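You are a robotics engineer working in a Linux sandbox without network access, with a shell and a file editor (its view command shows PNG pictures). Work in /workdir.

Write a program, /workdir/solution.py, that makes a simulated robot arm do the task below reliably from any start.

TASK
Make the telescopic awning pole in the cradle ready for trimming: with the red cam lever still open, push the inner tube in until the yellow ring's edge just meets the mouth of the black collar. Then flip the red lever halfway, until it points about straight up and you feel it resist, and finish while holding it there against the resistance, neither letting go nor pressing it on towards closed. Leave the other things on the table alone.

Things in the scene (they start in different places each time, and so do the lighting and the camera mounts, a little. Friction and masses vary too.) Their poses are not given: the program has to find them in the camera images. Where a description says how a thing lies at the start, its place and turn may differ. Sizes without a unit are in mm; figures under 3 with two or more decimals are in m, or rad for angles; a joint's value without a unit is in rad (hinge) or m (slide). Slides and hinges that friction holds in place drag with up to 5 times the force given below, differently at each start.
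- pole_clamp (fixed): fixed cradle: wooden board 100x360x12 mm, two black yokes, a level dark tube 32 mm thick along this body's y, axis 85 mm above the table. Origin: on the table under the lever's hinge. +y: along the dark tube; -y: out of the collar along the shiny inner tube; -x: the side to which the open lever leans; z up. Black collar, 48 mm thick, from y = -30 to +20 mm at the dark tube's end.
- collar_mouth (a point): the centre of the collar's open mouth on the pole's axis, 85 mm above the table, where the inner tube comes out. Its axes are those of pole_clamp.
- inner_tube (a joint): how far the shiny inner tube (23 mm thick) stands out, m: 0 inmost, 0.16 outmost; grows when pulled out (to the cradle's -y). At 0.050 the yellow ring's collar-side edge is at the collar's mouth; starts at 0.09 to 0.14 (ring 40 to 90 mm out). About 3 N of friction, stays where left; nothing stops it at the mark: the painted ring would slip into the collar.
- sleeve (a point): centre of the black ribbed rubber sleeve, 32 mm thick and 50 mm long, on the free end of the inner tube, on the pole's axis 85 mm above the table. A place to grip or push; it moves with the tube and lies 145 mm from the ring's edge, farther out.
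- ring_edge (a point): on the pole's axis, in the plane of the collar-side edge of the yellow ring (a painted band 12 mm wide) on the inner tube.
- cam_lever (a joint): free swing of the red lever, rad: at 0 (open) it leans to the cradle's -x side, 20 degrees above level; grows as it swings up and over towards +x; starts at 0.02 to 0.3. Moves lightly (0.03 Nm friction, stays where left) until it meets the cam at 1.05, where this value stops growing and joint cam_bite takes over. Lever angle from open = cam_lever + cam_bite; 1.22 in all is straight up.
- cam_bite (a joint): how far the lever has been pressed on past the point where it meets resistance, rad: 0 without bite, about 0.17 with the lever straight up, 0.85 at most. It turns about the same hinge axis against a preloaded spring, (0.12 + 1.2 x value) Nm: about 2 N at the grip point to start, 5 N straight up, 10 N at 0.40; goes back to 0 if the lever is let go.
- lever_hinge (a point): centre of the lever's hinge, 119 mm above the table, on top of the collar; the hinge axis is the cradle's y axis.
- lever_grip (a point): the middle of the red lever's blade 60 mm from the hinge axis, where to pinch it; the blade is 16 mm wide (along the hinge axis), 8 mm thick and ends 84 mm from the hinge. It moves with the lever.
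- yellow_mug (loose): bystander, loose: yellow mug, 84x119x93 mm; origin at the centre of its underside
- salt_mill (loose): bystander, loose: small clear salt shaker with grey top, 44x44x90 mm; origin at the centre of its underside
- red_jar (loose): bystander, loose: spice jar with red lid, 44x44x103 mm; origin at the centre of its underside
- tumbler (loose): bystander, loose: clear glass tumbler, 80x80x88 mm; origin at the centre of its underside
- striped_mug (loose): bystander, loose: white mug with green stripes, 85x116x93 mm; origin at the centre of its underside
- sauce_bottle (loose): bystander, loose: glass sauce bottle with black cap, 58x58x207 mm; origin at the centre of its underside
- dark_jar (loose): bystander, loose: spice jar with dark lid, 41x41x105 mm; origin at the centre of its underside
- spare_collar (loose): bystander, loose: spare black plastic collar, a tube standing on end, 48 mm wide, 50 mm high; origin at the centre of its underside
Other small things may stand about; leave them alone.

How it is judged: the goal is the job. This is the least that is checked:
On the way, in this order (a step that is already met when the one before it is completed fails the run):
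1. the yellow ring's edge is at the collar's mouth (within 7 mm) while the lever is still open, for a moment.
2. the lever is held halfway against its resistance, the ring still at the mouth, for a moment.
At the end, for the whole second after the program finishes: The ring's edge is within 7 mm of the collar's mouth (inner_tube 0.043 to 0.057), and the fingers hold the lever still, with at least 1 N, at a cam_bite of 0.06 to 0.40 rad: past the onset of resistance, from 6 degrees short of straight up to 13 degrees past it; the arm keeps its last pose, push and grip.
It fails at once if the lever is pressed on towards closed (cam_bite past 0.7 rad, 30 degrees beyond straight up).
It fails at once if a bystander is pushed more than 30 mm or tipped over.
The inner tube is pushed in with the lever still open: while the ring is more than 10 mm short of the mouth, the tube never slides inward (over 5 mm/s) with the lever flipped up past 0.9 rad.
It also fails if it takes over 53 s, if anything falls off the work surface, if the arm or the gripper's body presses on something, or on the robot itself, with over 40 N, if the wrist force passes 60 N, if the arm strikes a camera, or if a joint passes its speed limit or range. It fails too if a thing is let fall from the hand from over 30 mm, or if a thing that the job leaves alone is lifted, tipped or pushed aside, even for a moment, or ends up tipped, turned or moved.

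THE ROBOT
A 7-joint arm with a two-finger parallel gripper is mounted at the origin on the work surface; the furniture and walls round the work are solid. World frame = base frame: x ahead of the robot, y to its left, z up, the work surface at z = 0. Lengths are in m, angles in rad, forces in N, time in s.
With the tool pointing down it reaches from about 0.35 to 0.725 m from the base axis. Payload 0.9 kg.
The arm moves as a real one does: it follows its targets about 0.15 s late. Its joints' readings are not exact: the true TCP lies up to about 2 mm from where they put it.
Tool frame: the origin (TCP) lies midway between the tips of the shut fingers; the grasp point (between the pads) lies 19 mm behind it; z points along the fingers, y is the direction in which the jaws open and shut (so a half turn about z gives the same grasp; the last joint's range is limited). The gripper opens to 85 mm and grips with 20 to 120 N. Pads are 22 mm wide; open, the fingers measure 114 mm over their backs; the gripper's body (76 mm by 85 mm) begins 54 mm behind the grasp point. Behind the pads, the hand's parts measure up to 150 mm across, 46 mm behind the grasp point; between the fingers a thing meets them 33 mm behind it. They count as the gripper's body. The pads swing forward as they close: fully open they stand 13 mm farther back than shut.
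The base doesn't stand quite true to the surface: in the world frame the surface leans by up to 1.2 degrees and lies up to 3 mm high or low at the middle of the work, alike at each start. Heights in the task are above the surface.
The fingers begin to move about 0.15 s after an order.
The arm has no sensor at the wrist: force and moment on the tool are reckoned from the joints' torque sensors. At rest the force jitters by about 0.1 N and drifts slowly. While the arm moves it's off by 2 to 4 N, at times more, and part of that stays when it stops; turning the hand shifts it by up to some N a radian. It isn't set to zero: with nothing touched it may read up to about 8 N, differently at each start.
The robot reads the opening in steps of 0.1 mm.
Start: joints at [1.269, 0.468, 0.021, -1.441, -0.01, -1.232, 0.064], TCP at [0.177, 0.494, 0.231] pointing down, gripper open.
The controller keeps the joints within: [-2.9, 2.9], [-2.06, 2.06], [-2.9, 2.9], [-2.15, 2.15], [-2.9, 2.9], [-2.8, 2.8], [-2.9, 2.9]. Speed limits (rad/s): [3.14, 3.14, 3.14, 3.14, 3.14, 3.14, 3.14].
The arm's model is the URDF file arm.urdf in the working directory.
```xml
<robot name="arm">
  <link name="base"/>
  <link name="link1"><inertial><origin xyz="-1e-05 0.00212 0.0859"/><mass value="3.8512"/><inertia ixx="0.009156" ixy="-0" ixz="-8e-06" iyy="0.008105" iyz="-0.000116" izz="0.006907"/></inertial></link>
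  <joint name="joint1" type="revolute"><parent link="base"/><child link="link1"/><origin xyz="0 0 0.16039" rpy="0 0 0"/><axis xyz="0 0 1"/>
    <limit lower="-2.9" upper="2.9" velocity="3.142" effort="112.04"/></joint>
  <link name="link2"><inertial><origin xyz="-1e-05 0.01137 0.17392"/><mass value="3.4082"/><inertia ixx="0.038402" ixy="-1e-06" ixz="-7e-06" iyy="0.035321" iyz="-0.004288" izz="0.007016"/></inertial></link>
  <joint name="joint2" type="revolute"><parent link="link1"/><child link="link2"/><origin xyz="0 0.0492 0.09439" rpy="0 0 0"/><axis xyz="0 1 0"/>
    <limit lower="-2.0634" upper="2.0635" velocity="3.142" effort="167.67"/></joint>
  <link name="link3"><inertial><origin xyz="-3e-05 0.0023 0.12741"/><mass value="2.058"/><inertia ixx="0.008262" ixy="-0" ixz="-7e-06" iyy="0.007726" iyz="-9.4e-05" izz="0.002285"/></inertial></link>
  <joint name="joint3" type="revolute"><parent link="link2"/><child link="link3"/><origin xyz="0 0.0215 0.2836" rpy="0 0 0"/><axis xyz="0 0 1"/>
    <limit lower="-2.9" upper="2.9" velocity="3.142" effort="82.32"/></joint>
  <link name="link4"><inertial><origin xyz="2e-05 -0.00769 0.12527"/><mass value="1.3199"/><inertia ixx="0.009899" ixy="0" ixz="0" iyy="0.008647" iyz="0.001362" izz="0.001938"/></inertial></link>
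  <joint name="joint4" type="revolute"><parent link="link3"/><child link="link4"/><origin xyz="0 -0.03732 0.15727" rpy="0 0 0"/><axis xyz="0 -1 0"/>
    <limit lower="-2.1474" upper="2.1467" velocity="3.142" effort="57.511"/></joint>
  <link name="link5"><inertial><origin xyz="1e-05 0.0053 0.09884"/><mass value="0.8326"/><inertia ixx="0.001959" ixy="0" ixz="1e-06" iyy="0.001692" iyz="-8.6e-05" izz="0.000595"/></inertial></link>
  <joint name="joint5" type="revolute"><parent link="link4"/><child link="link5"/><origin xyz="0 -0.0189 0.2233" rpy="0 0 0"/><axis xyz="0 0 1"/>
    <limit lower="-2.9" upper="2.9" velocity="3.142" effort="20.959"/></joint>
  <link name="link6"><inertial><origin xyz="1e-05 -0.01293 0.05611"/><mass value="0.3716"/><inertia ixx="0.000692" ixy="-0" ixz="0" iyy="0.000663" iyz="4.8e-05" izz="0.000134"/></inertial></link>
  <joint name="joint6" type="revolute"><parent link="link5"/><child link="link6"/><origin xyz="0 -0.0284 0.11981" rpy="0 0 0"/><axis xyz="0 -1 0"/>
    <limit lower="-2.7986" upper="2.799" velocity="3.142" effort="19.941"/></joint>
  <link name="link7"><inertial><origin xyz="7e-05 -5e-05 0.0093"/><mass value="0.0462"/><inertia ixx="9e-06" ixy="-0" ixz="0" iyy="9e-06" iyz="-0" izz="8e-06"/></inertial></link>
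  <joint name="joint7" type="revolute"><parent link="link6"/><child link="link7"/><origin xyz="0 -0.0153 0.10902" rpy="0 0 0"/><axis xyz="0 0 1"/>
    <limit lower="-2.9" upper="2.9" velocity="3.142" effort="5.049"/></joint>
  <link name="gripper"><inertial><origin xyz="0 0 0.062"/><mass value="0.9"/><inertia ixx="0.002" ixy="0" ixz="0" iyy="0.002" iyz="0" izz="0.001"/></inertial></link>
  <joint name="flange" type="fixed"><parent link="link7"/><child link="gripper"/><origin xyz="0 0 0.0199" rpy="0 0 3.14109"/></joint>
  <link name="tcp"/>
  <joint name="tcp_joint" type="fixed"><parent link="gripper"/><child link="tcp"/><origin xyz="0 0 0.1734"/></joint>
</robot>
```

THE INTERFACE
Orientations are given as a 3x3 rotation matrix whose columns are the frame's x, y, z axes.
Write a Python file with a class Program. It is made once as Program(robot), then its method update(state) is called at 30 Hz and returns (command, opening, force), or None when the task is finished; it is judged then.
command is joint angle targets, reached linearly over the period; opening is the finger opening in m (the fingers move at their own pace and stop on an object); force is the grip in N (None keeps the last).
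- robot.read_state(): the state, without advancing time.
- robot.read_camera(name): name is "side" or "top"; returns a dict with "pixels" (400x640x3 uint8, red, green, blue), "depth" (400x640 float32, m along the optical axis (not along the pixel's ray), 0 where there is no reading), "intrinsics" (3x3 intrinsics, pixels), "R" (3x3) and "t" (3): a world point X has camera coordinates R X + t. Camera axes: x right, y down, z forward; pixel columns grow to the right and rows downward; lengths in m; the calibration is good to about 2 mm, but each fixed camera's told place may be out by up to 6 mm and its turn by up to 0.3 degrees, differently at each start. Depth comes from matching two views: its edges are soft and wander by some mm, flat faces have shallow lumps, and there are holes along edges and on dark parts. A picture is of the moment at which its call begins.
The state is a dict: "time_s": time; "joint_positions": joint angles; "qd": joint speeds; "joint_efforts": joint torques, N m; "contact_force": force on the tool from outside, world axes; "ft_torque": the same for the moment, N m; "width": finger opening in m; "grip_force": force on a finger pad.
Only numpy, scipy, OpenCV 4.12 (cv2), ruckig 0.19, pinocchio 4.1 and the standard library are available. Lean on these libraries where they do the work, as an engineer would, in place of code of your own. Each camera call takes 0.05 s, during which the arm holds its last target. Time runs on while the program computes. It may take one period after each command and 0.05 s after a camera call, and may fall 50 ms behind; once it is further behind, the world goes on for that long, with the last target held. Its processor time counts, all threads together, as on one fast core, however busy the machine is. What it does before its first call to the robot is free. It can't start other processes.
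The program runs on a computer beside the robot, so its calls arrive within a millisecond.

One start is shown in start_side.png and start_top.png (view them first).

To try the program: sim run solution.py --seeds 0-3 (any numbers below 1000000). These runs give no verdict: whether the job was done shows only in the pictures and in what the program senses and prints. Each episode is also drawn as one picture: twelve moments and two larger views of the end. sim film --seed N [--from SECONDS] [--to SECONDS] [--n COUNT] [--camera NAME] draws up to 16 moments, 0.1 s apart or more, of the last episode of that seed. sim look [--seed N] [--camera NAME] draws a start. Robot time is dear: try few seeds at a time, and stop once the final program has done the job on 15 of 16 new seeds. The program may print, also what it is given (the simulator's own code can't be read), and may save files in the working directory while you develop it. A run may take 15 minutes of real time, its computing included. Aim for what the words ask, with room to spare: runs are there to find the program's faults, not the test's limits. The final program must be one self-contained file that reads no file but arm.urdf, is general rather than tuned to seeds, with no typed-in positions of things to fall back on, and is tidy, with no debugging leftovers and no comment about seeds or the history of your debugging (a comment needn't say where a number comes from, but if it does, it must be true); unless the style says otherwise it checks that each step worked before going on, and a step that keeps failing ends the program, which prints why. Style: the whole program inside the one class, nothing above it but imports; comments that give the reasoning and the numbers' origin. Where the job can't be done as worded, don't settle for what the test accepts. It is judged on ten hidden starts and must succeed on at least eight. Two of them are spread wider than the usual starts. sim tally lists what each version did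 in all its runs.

View /workdir/start_side.png

View /workdir/start_top.png

```bash
cd /workdir; ls -la; sim --help; sim run --help; sim look --help; sim film --help; nproc; python3 -V; python3 -c "import matplotlib; print(matplotlib.__version__)"
```

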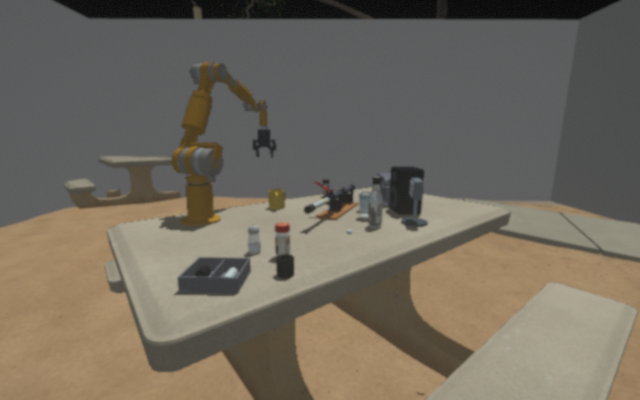

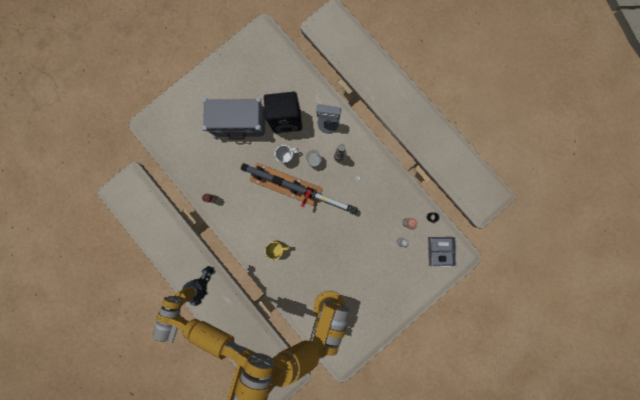

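```text
total 612
drwxr-xr-x  3 agent agent   4096 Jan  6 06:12 .
drwxr-xr-x 23 root  root    4096 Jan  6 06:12 ..
-rw-r--r--  1 agent agent   3454 Jan  1  1970 arm.urdf
drwxr-xr-x  2 agent agent   4096 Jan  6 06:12 pics
-rw-r--r--  1 agent agent 294461 Jan  1  1970 start_side.png
-rw-r--r--  1 agent agent 311541 Jan  1  1970 start_top.png
usage: sim [-h] {run,look,film,tally} ...

positional arguments:
  {run,look,film,tally}

options:
  -h, --help            show this help message and exit
usage: sim run [-h] [--seeds SEEDS] [--film] program

positional arguments:
  program

options:
  -h, --help     show this help message and exit
  --seeds SEEDS
  --film
usage: sim look [-h] [--seed SEED] [--camera CAMERA]

options:
  -h, --help       show this help message and exit
  --seed SEED
  --camera CAMERA
usage: sim film [-h] [--seed SEED] [--from START] [--to STOP] [--n N]
                [--camera CAMERA]

options:
  -h, --help       show this help message and exit
  --seed SEED
  --from START
  --to STOP
  --n N
  --camera CAMERA
4
Python 3.13.15
Traceback (most recent call last):
  File "<string>", line 1, in <module>
    import matplotlib; print(matplotlib.__version__)
    ^^^^^^^^^^^^^^^^^
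ModuleNotFoundError: No module named 'matplotlib'
```

```bash
cd /workdir; mkdir -p data; cat > cap.py <<'E'
import numpy as np, pickle, time, os
class Program:
    def __init__(s, robot):
        s.r=robot
    def update(s, st):
        d={'st':st}
        for n in ('top','side'):
            d[n]=[s.r.read_camera(n) for i in range(4)]
        k=len(os.listdir('data'))
        pickle.dump(d,open(f'data/c{k}.pkl','wb'))
        print(k,st)
        for n in ('top','side'):
            c=d[n][0]; print(n,c['intrinsics'],-c['R'].T@c['t'],c['R'])
        return None
E
sim run cap.py --seeds 0-7; ls data pics
```

```text
seed 0: ran (1.7 s)
  peaks (forces smoothed over 0.04 s; joint_speed as a share of its limit): {'wrist_N': 0.02, 'joint_speed': 0.0}
  printed:
    1 {'time_s': 0.0, 'joint_positions': array([ 1.26936966,  0.46904747,  0.02057134, -1.44210944, -0.00969632,
           -1.23203371,  0.06442528]), 'qd': array([-0.00269906, -0.00132387, -0.00219677,  0.00042124,  0.00125331,
            0.0026844 ,  0.00053191]), 'joint_efforts': array([  1.13168193, -23.1907855 ,  -0.27847929,   8.2654757 ,
            -0.08220854,  -0.65608619,  -0.09046952]), 'contact_force': array([ 1.91491951,  1.89761875, -3.0647815 ]), 'ft_torque': array([ 0.23353484, -0.44856055, -0.13281528]), 'grip_force': 0.0, 'width': 0.08539999999999999}
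    top [[288.74045202   0.         321.11601747]
     [  0.         288.74045202 195.31306392]
     [  0.           0.           1.        ]] [0.44120642 0.06008405 1.42603528] [[ 2.66806303e-03 -9.99996360e-01  4.02286211e-04]
     [-9.96710579e-01 -2.69188107e-03 -8.09986189e-02]
     [ 8.09994070e-02 -1.84853502e-04 -9.96714132e-01]]
    side [[300.74399478   0.         323.00079078]
     [  0.         300.74399478 196.88633357]
     [  0.           0.           1.        ]] [ 0.53362937 -1.25662958  0.33428646] [[ 0.99999515  0.00237851 -0.00201221]
     [-0.00159506 -0.16393843 -0.98646928]
     [-0.00267621  0.98646771 -0.16393384]]
seed 1: ran (1.7 s)
  peaks (forces smoothed over 0.04 s; joint_speed as a share of its limit): {'wrist_N': 0.02, 'joint_speed': 0.0}
  printed:
    3 {'time_s': 0.0, 'joint_positions': array([ 1.26938586,  0.46906233,  0.02054874, -1.44212557, -0.00969174,
           -1.23199084,  0.06439325]), 'qd': array([-0.00231877, -0.00035806,  0.00276491,  0.00267104,  0.00157975,
            0.00071038,  0.00127698]), 'joint_efforts': array([  0.97459712, -21.66791907,  -0.09543019,   9.39228957,
            -0.46374731,   0.5443226 ,  -0.09744915]), 'contact_force': array([-0.20997179, -3.08020766, -0.82459232]), 'ft_torque': array([-0.13051391,  0.03857571, -0.13437979]), 'grip_force': 0.0, 'width': 0.08539999999999999}
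    top [[288.74045202   0.         321.11601747]
     [  0.         288.74045202 195.31306392]
     [  0.           0.           1.        ]] [0.44107333 0.04939866 1.42153555] [[-0.01941124 -0.99980242  0.00428046]
     [-0.99821641  0.01913834 -0.0565484 ]
     [ 0.05645531 -0.0053705  -0.99839068]]
    side [[300.74399478   0.         323.00079078]
     [  0.         300.74399478 196.88633357]
     [  0.           0.           1.        ]] [ 0.55073965 -1.25166507  0.35784499] [[ 0.99981627  0.01687405  0.00909374]
     [ 0.01224606 -0.19731756 -0.98026314]
     [-0.01474665  0.98019439 -0.19748795]]
seed 2: ran (1.7 s)
  peaks (forces smoothed over 0.04 s; joint_speed as a share of its limit): {'wrist_N': 0.02, 'joint_speed': 0.0}
  printed:
    2 {'time_s': 0.0, 'joint_positions': array([ 1.26940768,  0.46906288,  0.02055916, -1.44211095, -0.00970937,
           -1.23197784,  0.06440405]), 'qd': array([ 0.00152273,  0.00067956,  0.00151554, -0.00147471,  0.00125871,
           -0.00061659,  0.00047308]), 'joint_efforts': array([ 3.48726781e-01, -2.30757963e+01, -1.02319243e+00,  9.16203942e+00,
           -7.90193653e-01, -2.08646436e-02, -2.06919825e-02]), 'contact_force': array([-0.15911296, -0.12863763, -2.96840038]), 'ft_torque': array([ 0.10251991,  0.2037288 , -0.01631642]), 'grip_force': 0.0, 'width': 0.08539999999999999}
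    top [[288.74045202   0.         321.11601747]
     [  0.         288.74045202 195.31306392]
     [  0.           0.           1.        ]] [0.42676537 0.04184082 1.45011277] [[-0.02931019 -0.99955006 -0.00637101]
     [-0.99647677  0.02971996 -0.0784268 ]
     [ 0.07858086  0.00404986 -0.99689952]]
    side [[300.74399478   0.         323.00079078]
     [  0.         300.74399478 196.88633357]
     [  0.           0.           1.        ]] [ 0.55591692 -1.25671209  0.35302975] [[ 0.99994993  0.00919371  0.00395185]
     [ 0.00542796 -0.16653625 -0.98602039]
     [-0.00840706  0.98599247 -0.16657782]]
seed 3: ran (1.7 s)
  peaks (forces smoothed over 0.04 s; joint_speed as a share of its limit): {'wrist_N': 0.02, 'joint_speed': 0.0}
  printed:
    0 {'time_s': 0.0, 'joint_positions': array([ 1.26939196,  0.46905996,  0.02054297, -1.44211279, -0.00966993,
           -1.23199938,  0.06440916]), 'qd': array([ 1.65233260e-04,  1.19282852e-03, -5.56189764e-04, -8.69196510e-04,
           -1.24010319e-06, -2.84601309e-03,  1.33940563e-04]), 'joint_efforts': array([ 9.47345479e-01, -2.06675938e+01, -3.29729365e-01,  7.16189950e+00,
           -1.59938021e-01, -2.68096523e-01,  2.03471546e-02]), 'contact_force': array([1.28215404, 0.8375931 , 1.76581162]), 'ft_torque': array([ 0.11413771, -0.12257253, -0.03195136]), 'grip_force': 0.0, 'width': 0.08539999999999999}
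    top [[288.74045202   0.         321.11601747]
     [  0.         288.74045202 195.31306392]
     [  0.           0.           1.        ]] [0.44211519 0.04142041 1.44533808] [[-0.0124416  -0.99991256 -0.00448075]
     [-0.99785258  0.01270391 -0.06425609]
     [ 0.0643074   0.00367168 -0.99792338]]
    side [[300.74399478   0.         323.00079078]
     [  0.         300.74399478 196.88633357]
     [  0.           0.           1.        ]] [ 0.53294094 -1.25916472  0.34925883] [[ 9.98839909e-01  1.55630256e-04  4.81540483e-02]
     [ 4.73277097e-02 -1.87660923e-01 -9.81092996e-01]
     [ 8.88394540e-03  9.82233859e-01 -1.87450585e-01]]
seed 4: ran (1.7 s)
  peaks (forces smoothed over 0.04 s; joint_speed as a share of its limit): {'wrist_N': 0.02, 'joint_speed': 0.0}
  printed:
    4 {'time_s': 0.0, 'joint_positions': array([ 1.26938968,  0.46906301,  0.02055458, -1.4420998 , -0.00968836,
           -1.23200049,  0.064374  ]), 'qd': array([-0.00085035, -0.00140168, -0.0012369 ,  0.00103458,  0.00099618,
           -0.0017846 ,  0.0001272 ]), 'joint_efforts': array([ -1.20171112, -22.01257589,  -2.11343541,   9.32461347,
            -1.60666261,   0.64152439,  -0.26128096]), 'contact_force': array([-4.14673359, -1.11345895, -0.81365764]), 'ft_torque': array([-0.11714254,  0.63950069, -0.23602638]), 'grip_force': 0.0, 'width': 0.08539999999999999}
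    top [[288.74045202   0.         321.11601747]
     [  0.         288.74045202 195.31306392]
     [  0.           0.           1.        ]] [0.44333166 0.04760931 1.41817611] [[-0.03304372 -0.9994432   0.00462579]
     [-0.99599261  0.03254408 -0.08330426]
     [ 0.08310734 -0.00735994 -0.99651342]]
    side [[300.74399478   0.         323.00079078]
     [  0.         300.74399478 196.88633357]
     [  0.           0.           1.        ]] [ 0.53974765 -1.2503952   0.35818673] [[ 0.99908455  0.00423068  0.04256947]
     [ 0.04265041 -0.17565999 -0.98352657]
     [ 0.00331676  0.98444181 -0.17567962]]
seed 5: ran (1.7 s)
  peaks (forces smoothed over 0.04 s; joint_speed as a share of its limit): {'wrist_N': 0.02, 'joint_speed': 0.0}
  printed:
    5 {'time_s': 0.0, 'joint_positions': array([ 1.26939318,  0.46904583,  0.02055037, -1.44213751, -0.00968528,
           -1.23202085,  0.06436909]), 'qd': array([-0.001374  , -0.00255209,  0.00074786,  0.0003807 ,  0.00114508,
           -0.00454365, -0.00138061]), 'joint_efforts': array([  0.2517955 , -22.20876704,  -0.71962155,   9.37218183,
            -0.19290767,   0.78083296,   0.42419724]), 'contact_force': array([-0.30741376, -1.96212956, -0.65182319]), 'ft_torque': array([-0.56870916, -0.03117865,  0.37021561]), 'grip_force': 0.0, 'width': 0.08539999999999999}
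    top [[288.74045202   0.         321.11601747]
     [  0.         288.74045202 195.31306392]
     [  0.           0.           1.        ]] [0.41715023 0.04775937 1.447662  ] [[-1.99073724e-02 -9.99801403e-01  9.22235176e-04]
     [-9.95814897e-01  1.97456842e-02 -8.92345108e-02]
     [ 8.91985789e-02 -2.69480016e-03 -9.96010217e-01]]
    side [[300.74399478   0.         323.00079078]
     [  0.         300.74399478 196.88633357]
     [  0.           0.           1.        ]] [ 0.5619784  -1.26184283  0.34393746] [[ 9.99637390e-01  2.69211849e-02  5.81650641e-04]
     [ 5.17058333e-03 -1.70705827e-01 -9.85308472e-01]
     [-2.64263804e-02  9.84954197e-01 -1.70783125e-01]]
seed 6: ran (1.7 s)
  peaks (forces smoothed over 0.04 s; joint_speed as a share of its limit): {'wrist_N': 0.02, 'joint_speed': 0.0}
  printed:
    7 {'time_s': 0.0, 'joint_positions': array([ 1.2693682 ,  0.46904316,  0.02054978, -1.44211974, -0.00971476,
           -1.23198064,  0.06439713]), 'qd': array([ 7.30104136e-05, -1.60526742e-03, -8.72865648e-04,  1.22693868e-03,
            5.28072788e-04, -1.94348599e-03,  3.73481278e-04]), 'joint_efforts': array([ -0.48862515, -21.46762356,  -1.72531536,   7.04309289,
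            -0.61213563,  -0.75770952,   0.26782939]), 'contact_force': array([-0.25440619,  3.09109616,  0.19669743]), 'ft_torque': array([0.43210313, 0.02011075, 0.26029387]), 'grip_force': 0.0, 'width': 0.08539999999999999}
    top [[288.74045202   0.         321.11601747]
     [  0.         288.74045202 195.31306392]
     [  0.           0.           1.        ]] [0.42491079 0.0290346  1.44869532] [[ 0.02396192 -0.99970527 -0.00389882]
     [-0.99681567 -0.0235956  -0.07616931]
     [ 0.07605487  0.00571156 -0.99708728]]
    side [[300.74399478   0.         323.00079078]
     [  0.         300.74399478 196.88633357]
     [  0.           0.           1.        ]] [ 0.5359878  -1.26171819  0.35855267] [[ 9.99637516e-01  4.39285402e-03  2.65619987e-02]
     [ 2.69160457e-02 -1.85156329e-01 -9.82340399e-01]
     [ 6.02844205e-04  9.82699260e-01 -1.85207451e-01]]
seed 7: ran (1.7 s)
  peaks (forces smoothed over 0.04 s; joint_speed as a share of its limit): {'wrist_N': 0.02, 'joint_speed': 0.0}
  printed:
    6 {'time_s': 0.0, 'joint_positions': array([ 1.26937414,  0.46906356,  0.02054633, -1.44214373, -0.00968823,
           -1.2320156 ,  0.06439627]), 'qd': array([ 1.92924818e-05, -1.85347757e-05,  2.09120081e-03, -1.06920275e-03,
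            9.57092019e-04, -2.46229910e-04, -8.46678038e-04]), 'joint_efforts': array([  1.21874272, -21.5419231 ,  -0.05736911,   8.87381512,
            -0.18924075,   0.38247978,   0.04501688]), 'contact_force': array([ 0.76121601, -2.06484319,  0.01657785]), 'ft_torque': array([-0.23975103, -0.08384088,  0.01030749]), 'grip_force': 0.0, 'width': 0.08539999999999999}
    top [[288.74045202   0.         321.11601747]
     [  0.         288.74045202 195.31306392]
     [  0.           0.           1.        ]] [0.44245912 0.05832806 1.41829438] [[-0.01633137 -0.9995491   0.02519682]
     [-0.99790153  0.01471494 -0.06305564]
     [ 0.06265644 -0.02617373 -0.99769189]]
    side [[300.74399478   0.         323.00079078]
     [  0.         300.74399478 196.88633357]
     [  0.           0.           1.        ]] [ 0.53554485 -1.27563873  0.32855927] [[ 0.99906393  0.01219722  0.04150285]
     [ 0.0429     -0.15618269 -0.98679611]
     [-0.00555414  0.98765287 -0.15655976]]
8 run
data:
c0.pkl
c1.pkl
c2.pkl
c3.pkl
c4.pkl
c5.pkl
c6.pkl
c7.pkl

pics:
```

```bash
cd /workdir; cat > v.py <<'E'
import numpy as np,pickle,cv2
order=[1,3,2,0,4,5,7,6]
D=[pickle.load(open(f'data/c{k}.pkl','rb')) for k in order]
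def mean(cs): return np.mean([c['pixels'] for c in cs],0).astype(np.uint8)[...,::-1]
t=[cv2.resize(mean(d['top'])[90:290,190:450],None,fx=2,fy=2,interpolation=cv2.INTER_CUBIC) for d in D]
cv2.imwrite('a.png',np.vstack([np.hstack(t[:4]),np.hstack(t[4:])]))
t=[cv2.resize(mean(d['side'])[150:260,240:420],None,fx=3,fy=3,interpolation=cv2.INTER_CUBIC) for d in D]
cv2.imwrite('b.png',np.vstack([np.hstack(t[:3]),np.hstack(t[3:6])]))
d=D[0];c=d['top'][0]
z=c['depth'][150:230,230:370]
zz=cv2.applyColorMap(np.clip((1.45-z)/.16*255,0,255).astype(np.uint8),cv2.COLORMAP_JET);zz[z==0]=0
f=lambda a:cv2.resize(a,None,fx=8,fy=8,interpolation=cv2.INTER_NEAREST)
cv2.imwrite('c.png',np.vstack([f(c['pixels'][150:230,230:370,::-1]),f(zz)]))
print(np.std([c['pixels'].astype(float) for c in d['top']],0).mean(), np.median(np.std([c['depth'] for c in d['top']],0)[150:230,230:370]))
E
python3 v.py
```

View /workdir/a.png

View /workdir/b.png

View /workdir/c.png

```text
0.6485215799258869 0.0026831904
```

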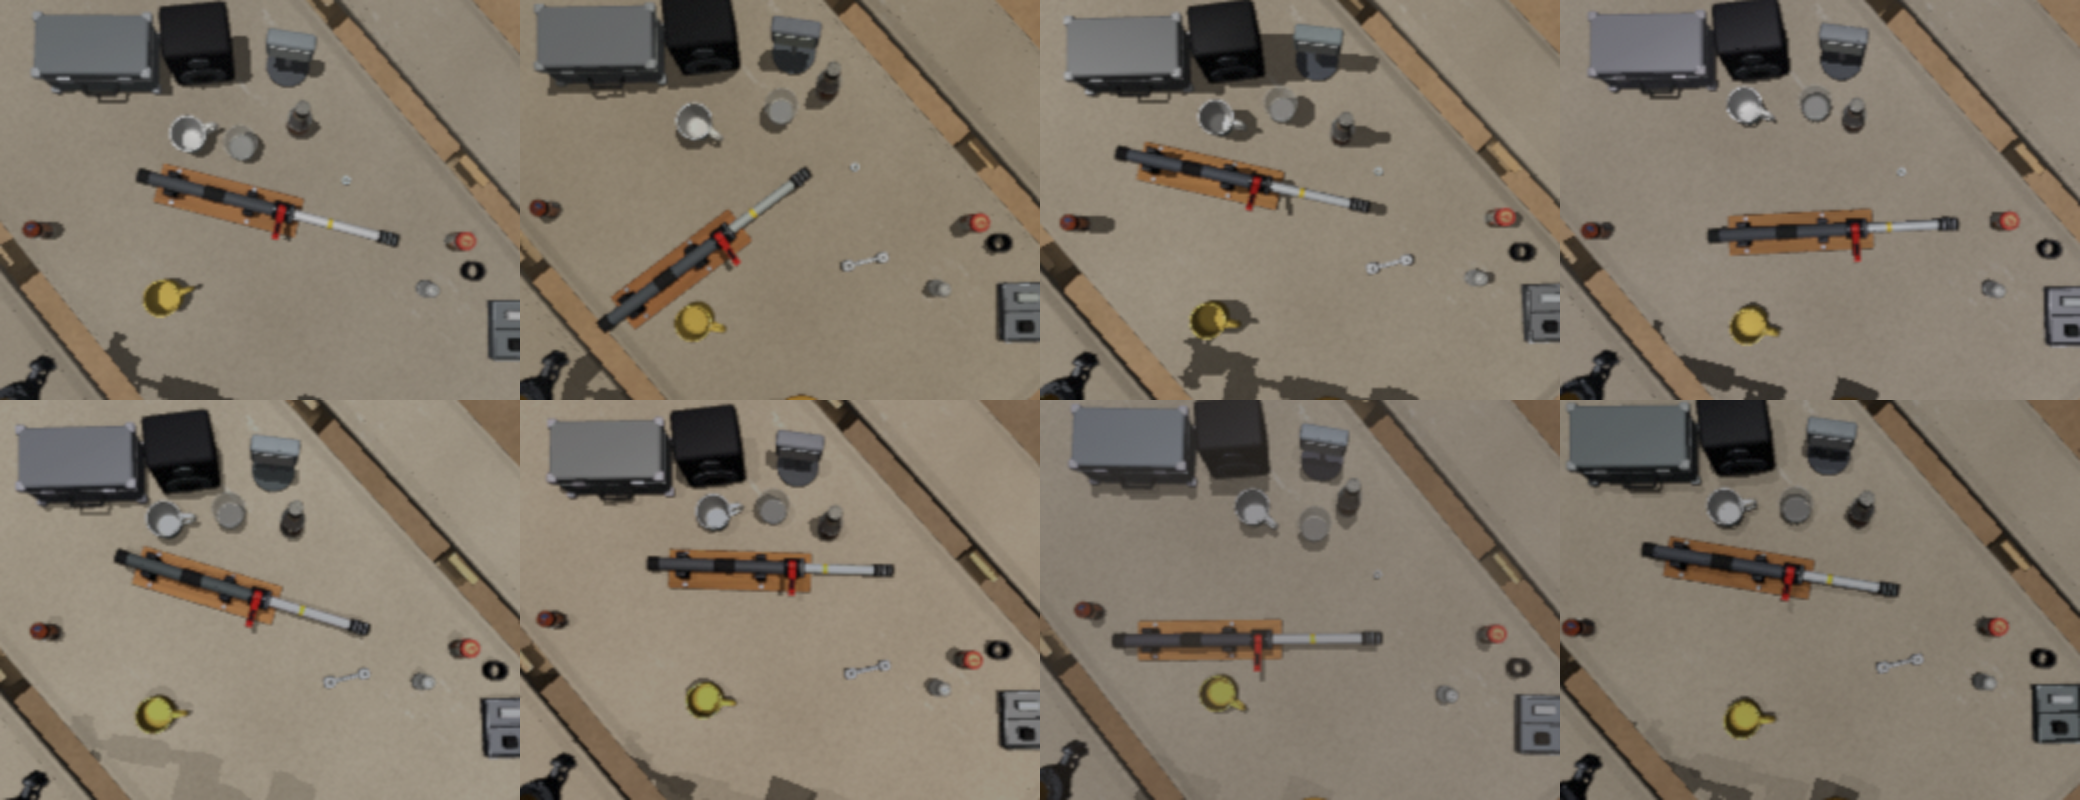

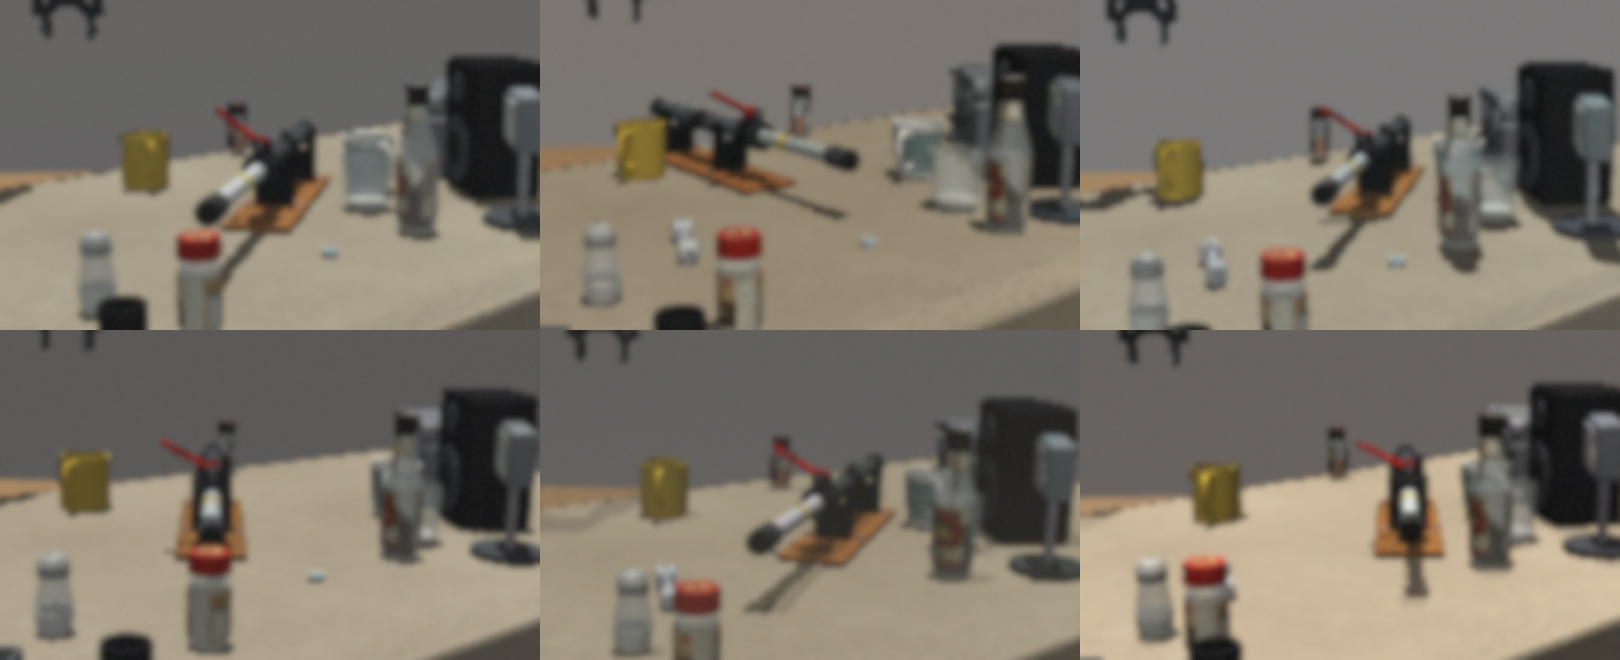

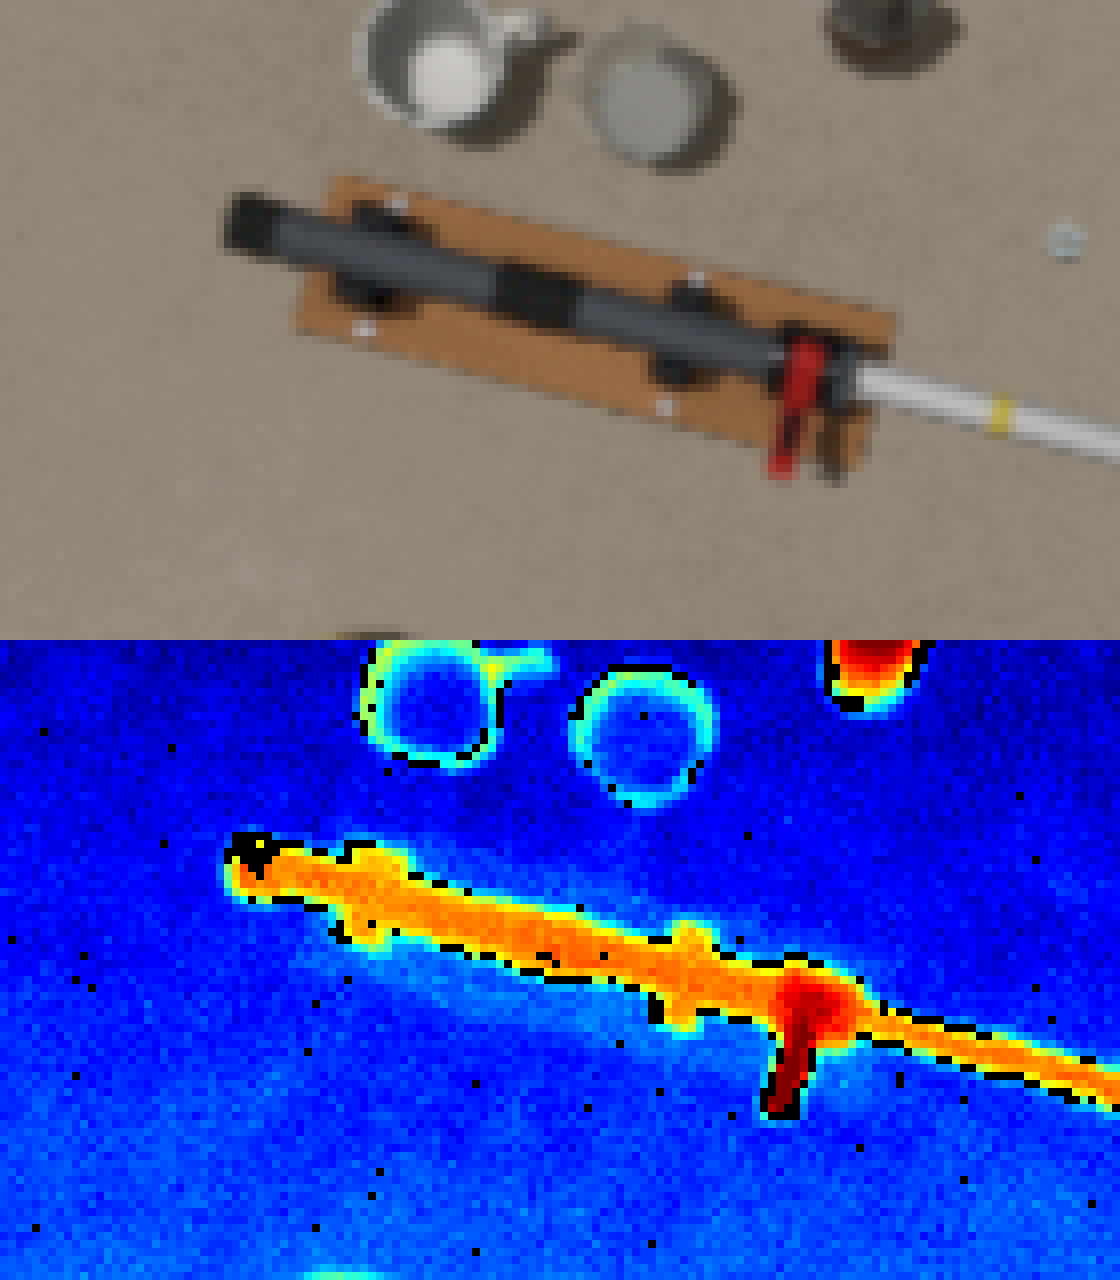

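```bash
cd /workdir; cat > p.py <<'E'
import numpy as np,pickle,cv2,time,warnings
warnings.simplefilter('ignore')
order=[1,3,2,0,4,5,7,6]
D=[pickle.load(open(f'data/c{k}.pkl','rb')) for k in order]
def view(cs):
    v=dict(cs[0]); v['rgb']=np.mean([c['pixels'] for c in cs],0).astype(np.float32)
    d=np.array([c['depth'] for c in cs]); n=(d>0).sum(0); z=np.where(n>0,d.sum(0)/np.maximum(n,1),np.nan)
    K=v['intrinsics']; u,w=np.meshgrid(np.arange(640),np.arange(400))
    P=np.dstack([(u-K[0,2])/K[0,0]*z,(w-K[1,2])/K[1,1]*z,z]); v['xyz']=((P-v['t'])@v['R']).astype(np.float32); return v
def sample(v,img,P):
    c=(P@v['R'].T+v['t'])@v['intrinsics'].T
    return cv2.remap(img,(c[...,0]/c[...,2]).astype(np.float32),(c[...,1]/c[...,2]).astype(np.float32),cv2.INTER_LINEAR)
def table(v):
    P=v['xyz'].reshape(-1,3); r=np.hypot(P[:,0],P[:,1]); P=P[(r>.25)&(r<.8)&(abs(P[:,2])<.03)&(P[:,0]>0)]
    A=np.c_[P[:,:2],np.ones(len(P))]; k=np.ones(len(P),bool)
    for tol in (.012,.008,.005,.005):
        c=np.linalg.lstsq(A[k],P[k,2],rcond=None)[0]; k=abs(A@c-P[:,2])<tol
    return c
out=[]
for d in D:
    v=view(d['top']); c=table(v); cs=table(view(d['side']))
    print('table',np.degrees(c[:2]).round(2),(c@[.5,0,1]*1e3).round(1),' side',np.degrees(cs[:2]).round(2),(cs@[.5,0,1]*1e3).round(1))
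    X=v['xyz']; h=(X[...,2]-X[...,0]*c[0]-X[...,1]*c[1]-c[2]).astype(np.float32)
    rgb=v['rgb']; red=(rgb[...,0]-rgb[...,1:].max(-1))/(rgb.sum(-1)+30)
    m=(red>.2)&(h>.11)&(h<.2)
    C=X[m][:,:2]
    ang=np.radians(np.arange(0,360,2.)); 
    ys=np.r_[np.arange(-.2,-.03,.015),np.arange(.03,.3,.015)]
    ridge=np.nan_to_num(((h>.07)&(h<.12)).astype(np.float32))
    ey=np.c_[np.cos(ang),np.sin(ang)]
    P=C[:,None,None]+ey[None,:,None]*ys[None,None,:,None]
    P=np.concatenate([P,(P@c[:2]+c[2]+.095)[...,None]],-1)
    s=sample(v,ridge,P.reshape(-1,len(ys),3)).mean(-1).reshape(len(C),-1)
    i,j=np.unravel_index(s.argmax(),s.shape)
    o=np.r_[C[i],C[i]@c[:2]+c[2]]; a=ang[j]
    if np.sin(a)<0:a+=np.pi
    n=np.r_[-c[:2],1];n/=np.linalg.norm(n)
    gx,gy=np.arange(-110,61)*1e-3,np.arange(-320,401)*1e-3
    for it in range(3):
        y=np.array([np.cos(a),np.sin(a),c[0]*np.cos(a)+c[1]*np.sin(a)]);y/=np.linalg.norm(y);x=np.cross(y,n)
        L=(X-o)@np.c_[x,y,n]
        k=(abs(L[...,0])<.03)&(L[...,2]>.06)&(L[...,2]<.12)&(abs(L[...,1])>.04)&(L[...,1]>-.24)&(L[...,1]<.36)
        p=np.polyfit(L[k][:,1],L[k][:,0],1); o=o+x*p[1]; a-=p[0]
    print(len(C),s.max(),o.round(4),np.degrees(a)-90)
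    G=o+gx[:,None,None]*x+gy[None,:,None]*y+n*.09
    im=sample(v,rgb,G)[...,::-1].astype(np.uint8).copy(); im[110,::4]=(0,255,0);out.append(im)
    k=(red>.15)&(abs(L[...,1])<.02)&(abs(L[...,0])<.1)&(L[...,2]>.1)
    q=L[k]; print(' blade',[ (b,round(float(np.median(q[abs(q[:,0]*1e3-b)<5,2]))*1e3,1)) for b in range(-80,20,10)])
    k=(abs(L[...,0])<.004)
    print(' tube h',[round(float(np.nanmedian(L[...,2][k&(abs(L[...,1]-b)<.03)]))*1e3,1) for b in (-.18,-.1,.08,.16,.24)])
cv2.imwrite('a.png',cv2.resize(np.hstack([np.vstack(out[:4]),np.vstack(out[4:])]),None,fx=1.4,fy=1.4))
E
python3 p.py; sim look --seed 0 --camera foo
```

View /workdir/a.png

```text
table [1.12 0.1 ] 2.8  side [0.86 0.45] 2.8
66 1.0 [0.553  0.0242 0.0039] -14.068752523602413
 blade [(-80, nan), (-70, 127.5), (-60, 141.0), (-50, 142.2), (-40, 136.0), (-30, 135.1), (-20, 132.0), (-10, 127.8), (0, 127.5), (10, 119.6)]
 tube h [94.2, 94.4, 100.5, 101.3, 98.2]
table [1.11 0.25] -3.4  side [0.99 0.26] 1.2
69 1.0 [ 0.4654  0.1791 -0.0033] 35.92121381410185
 blade [(-80, nan), (-70, 146.4), (-60, 142.7), (-50, 133.1), (-40, 133.8), (-30, 128.6), (-20, 127.7), (-10, 127.2), (0, 128.5), (10, 122.2)]
 tube h [96.5, 96.7, 100.8, 103.1, 99.0]
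table [1.31 0.18] 1.7  side [1.33 0.51] 4.9
60 1.0 [0.6087 0.1616 0.0047] -14.006763374120439
 blade [(-80, nan), (-70, 147.9), (-60, 146.7), (-50, 137.3), (-40, 130.6), (-30, 125.8), (-20, 126.5), (-10, 128.0), (0, 128.3), (10, 112.8)]
 tube h [92.7, 93.3, 100.6, 100.7, 100.4]
table [ 1.09 -0.12] 3.2  side [ 1.16 -0.05] -3.8
62 1.0 [ 0.4886 -0.0166  0.003 ] 2.245737914675132
 blade [(-80, nan), (-70, 149.4), (-60, 149.8), (-50, 144.2), (-40, 125.1), (-30, 125.8), (-20, 127.7), (-10, 129.1), (0, 130.6), (10, 122.3)]
 tube h [93.4, 96.3, 99.3, 102.1, 99.2]
table [1.   0.08] -0.6  side [1.02 0.41] 2.6
64 1.0 [0.5921 0.0591 0.0011] -18.193695599729892
 blade [(-80, nan), (-70, 134.7), (-60, 143.1), (-50, 133.4), (-40, 128.3), (-30, 128.0), (-20, 126.7), (-10, 125.7), (0, 127.7), (10, 118.3)]
 tube h [92.3, 94.9, 99.9, 100.7, 99.3]
table [1.16 0.04] -7.5  side [1.16 0.4 ] 5.7
60 1.0 [ 0.6451  0.0286 -0.0046] -2.904134641884795
 blade [(-80, nan), (-70, 110.5), (-60, 140.0), (-50, 133.6), (-40, 131.8), (-30, 128.7), (-20, 122.8), (-10, 117.6), (0, 124.9), (10, 117.7)]
 tube h [92.2, 91.9, 100.9, 100.6, 99.7]
table [ 1.24 -0.08] 2.8  side [1.29 0.26] 2.0
44 1.0 [0.4615 0.1454 0.0017] 1.9665321969419267
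 blade [(-80, nan), (-70, 121.2), (-60, 149.4), (-50, 146.3), (-40, 125.0), (-30, 134.1), (-20, 123.8), (-10, 126.5), (0, 127.8), (10, 119.7)]
 tube h [95.7, 95.3, 97.5, 98.9, 99.7]
table [1.49 0.12] 1.9  side [1.1  0.28] 3.0
74 1.0 [0.6181 0.1038 0.0052] -10.059359311815456
 blade [(-80, nan), (-70, nan), (-60, 150.0), (-50, 143.5), (-40, 137.6), (-30, 131.8), (-20, 130.6), (-10, 128.6), (0, 127.2), (10, 118.0)]
 tube h [91.6, 93.4, 99.6, 101.8, 99.5]
refused: cameras: side, top
```

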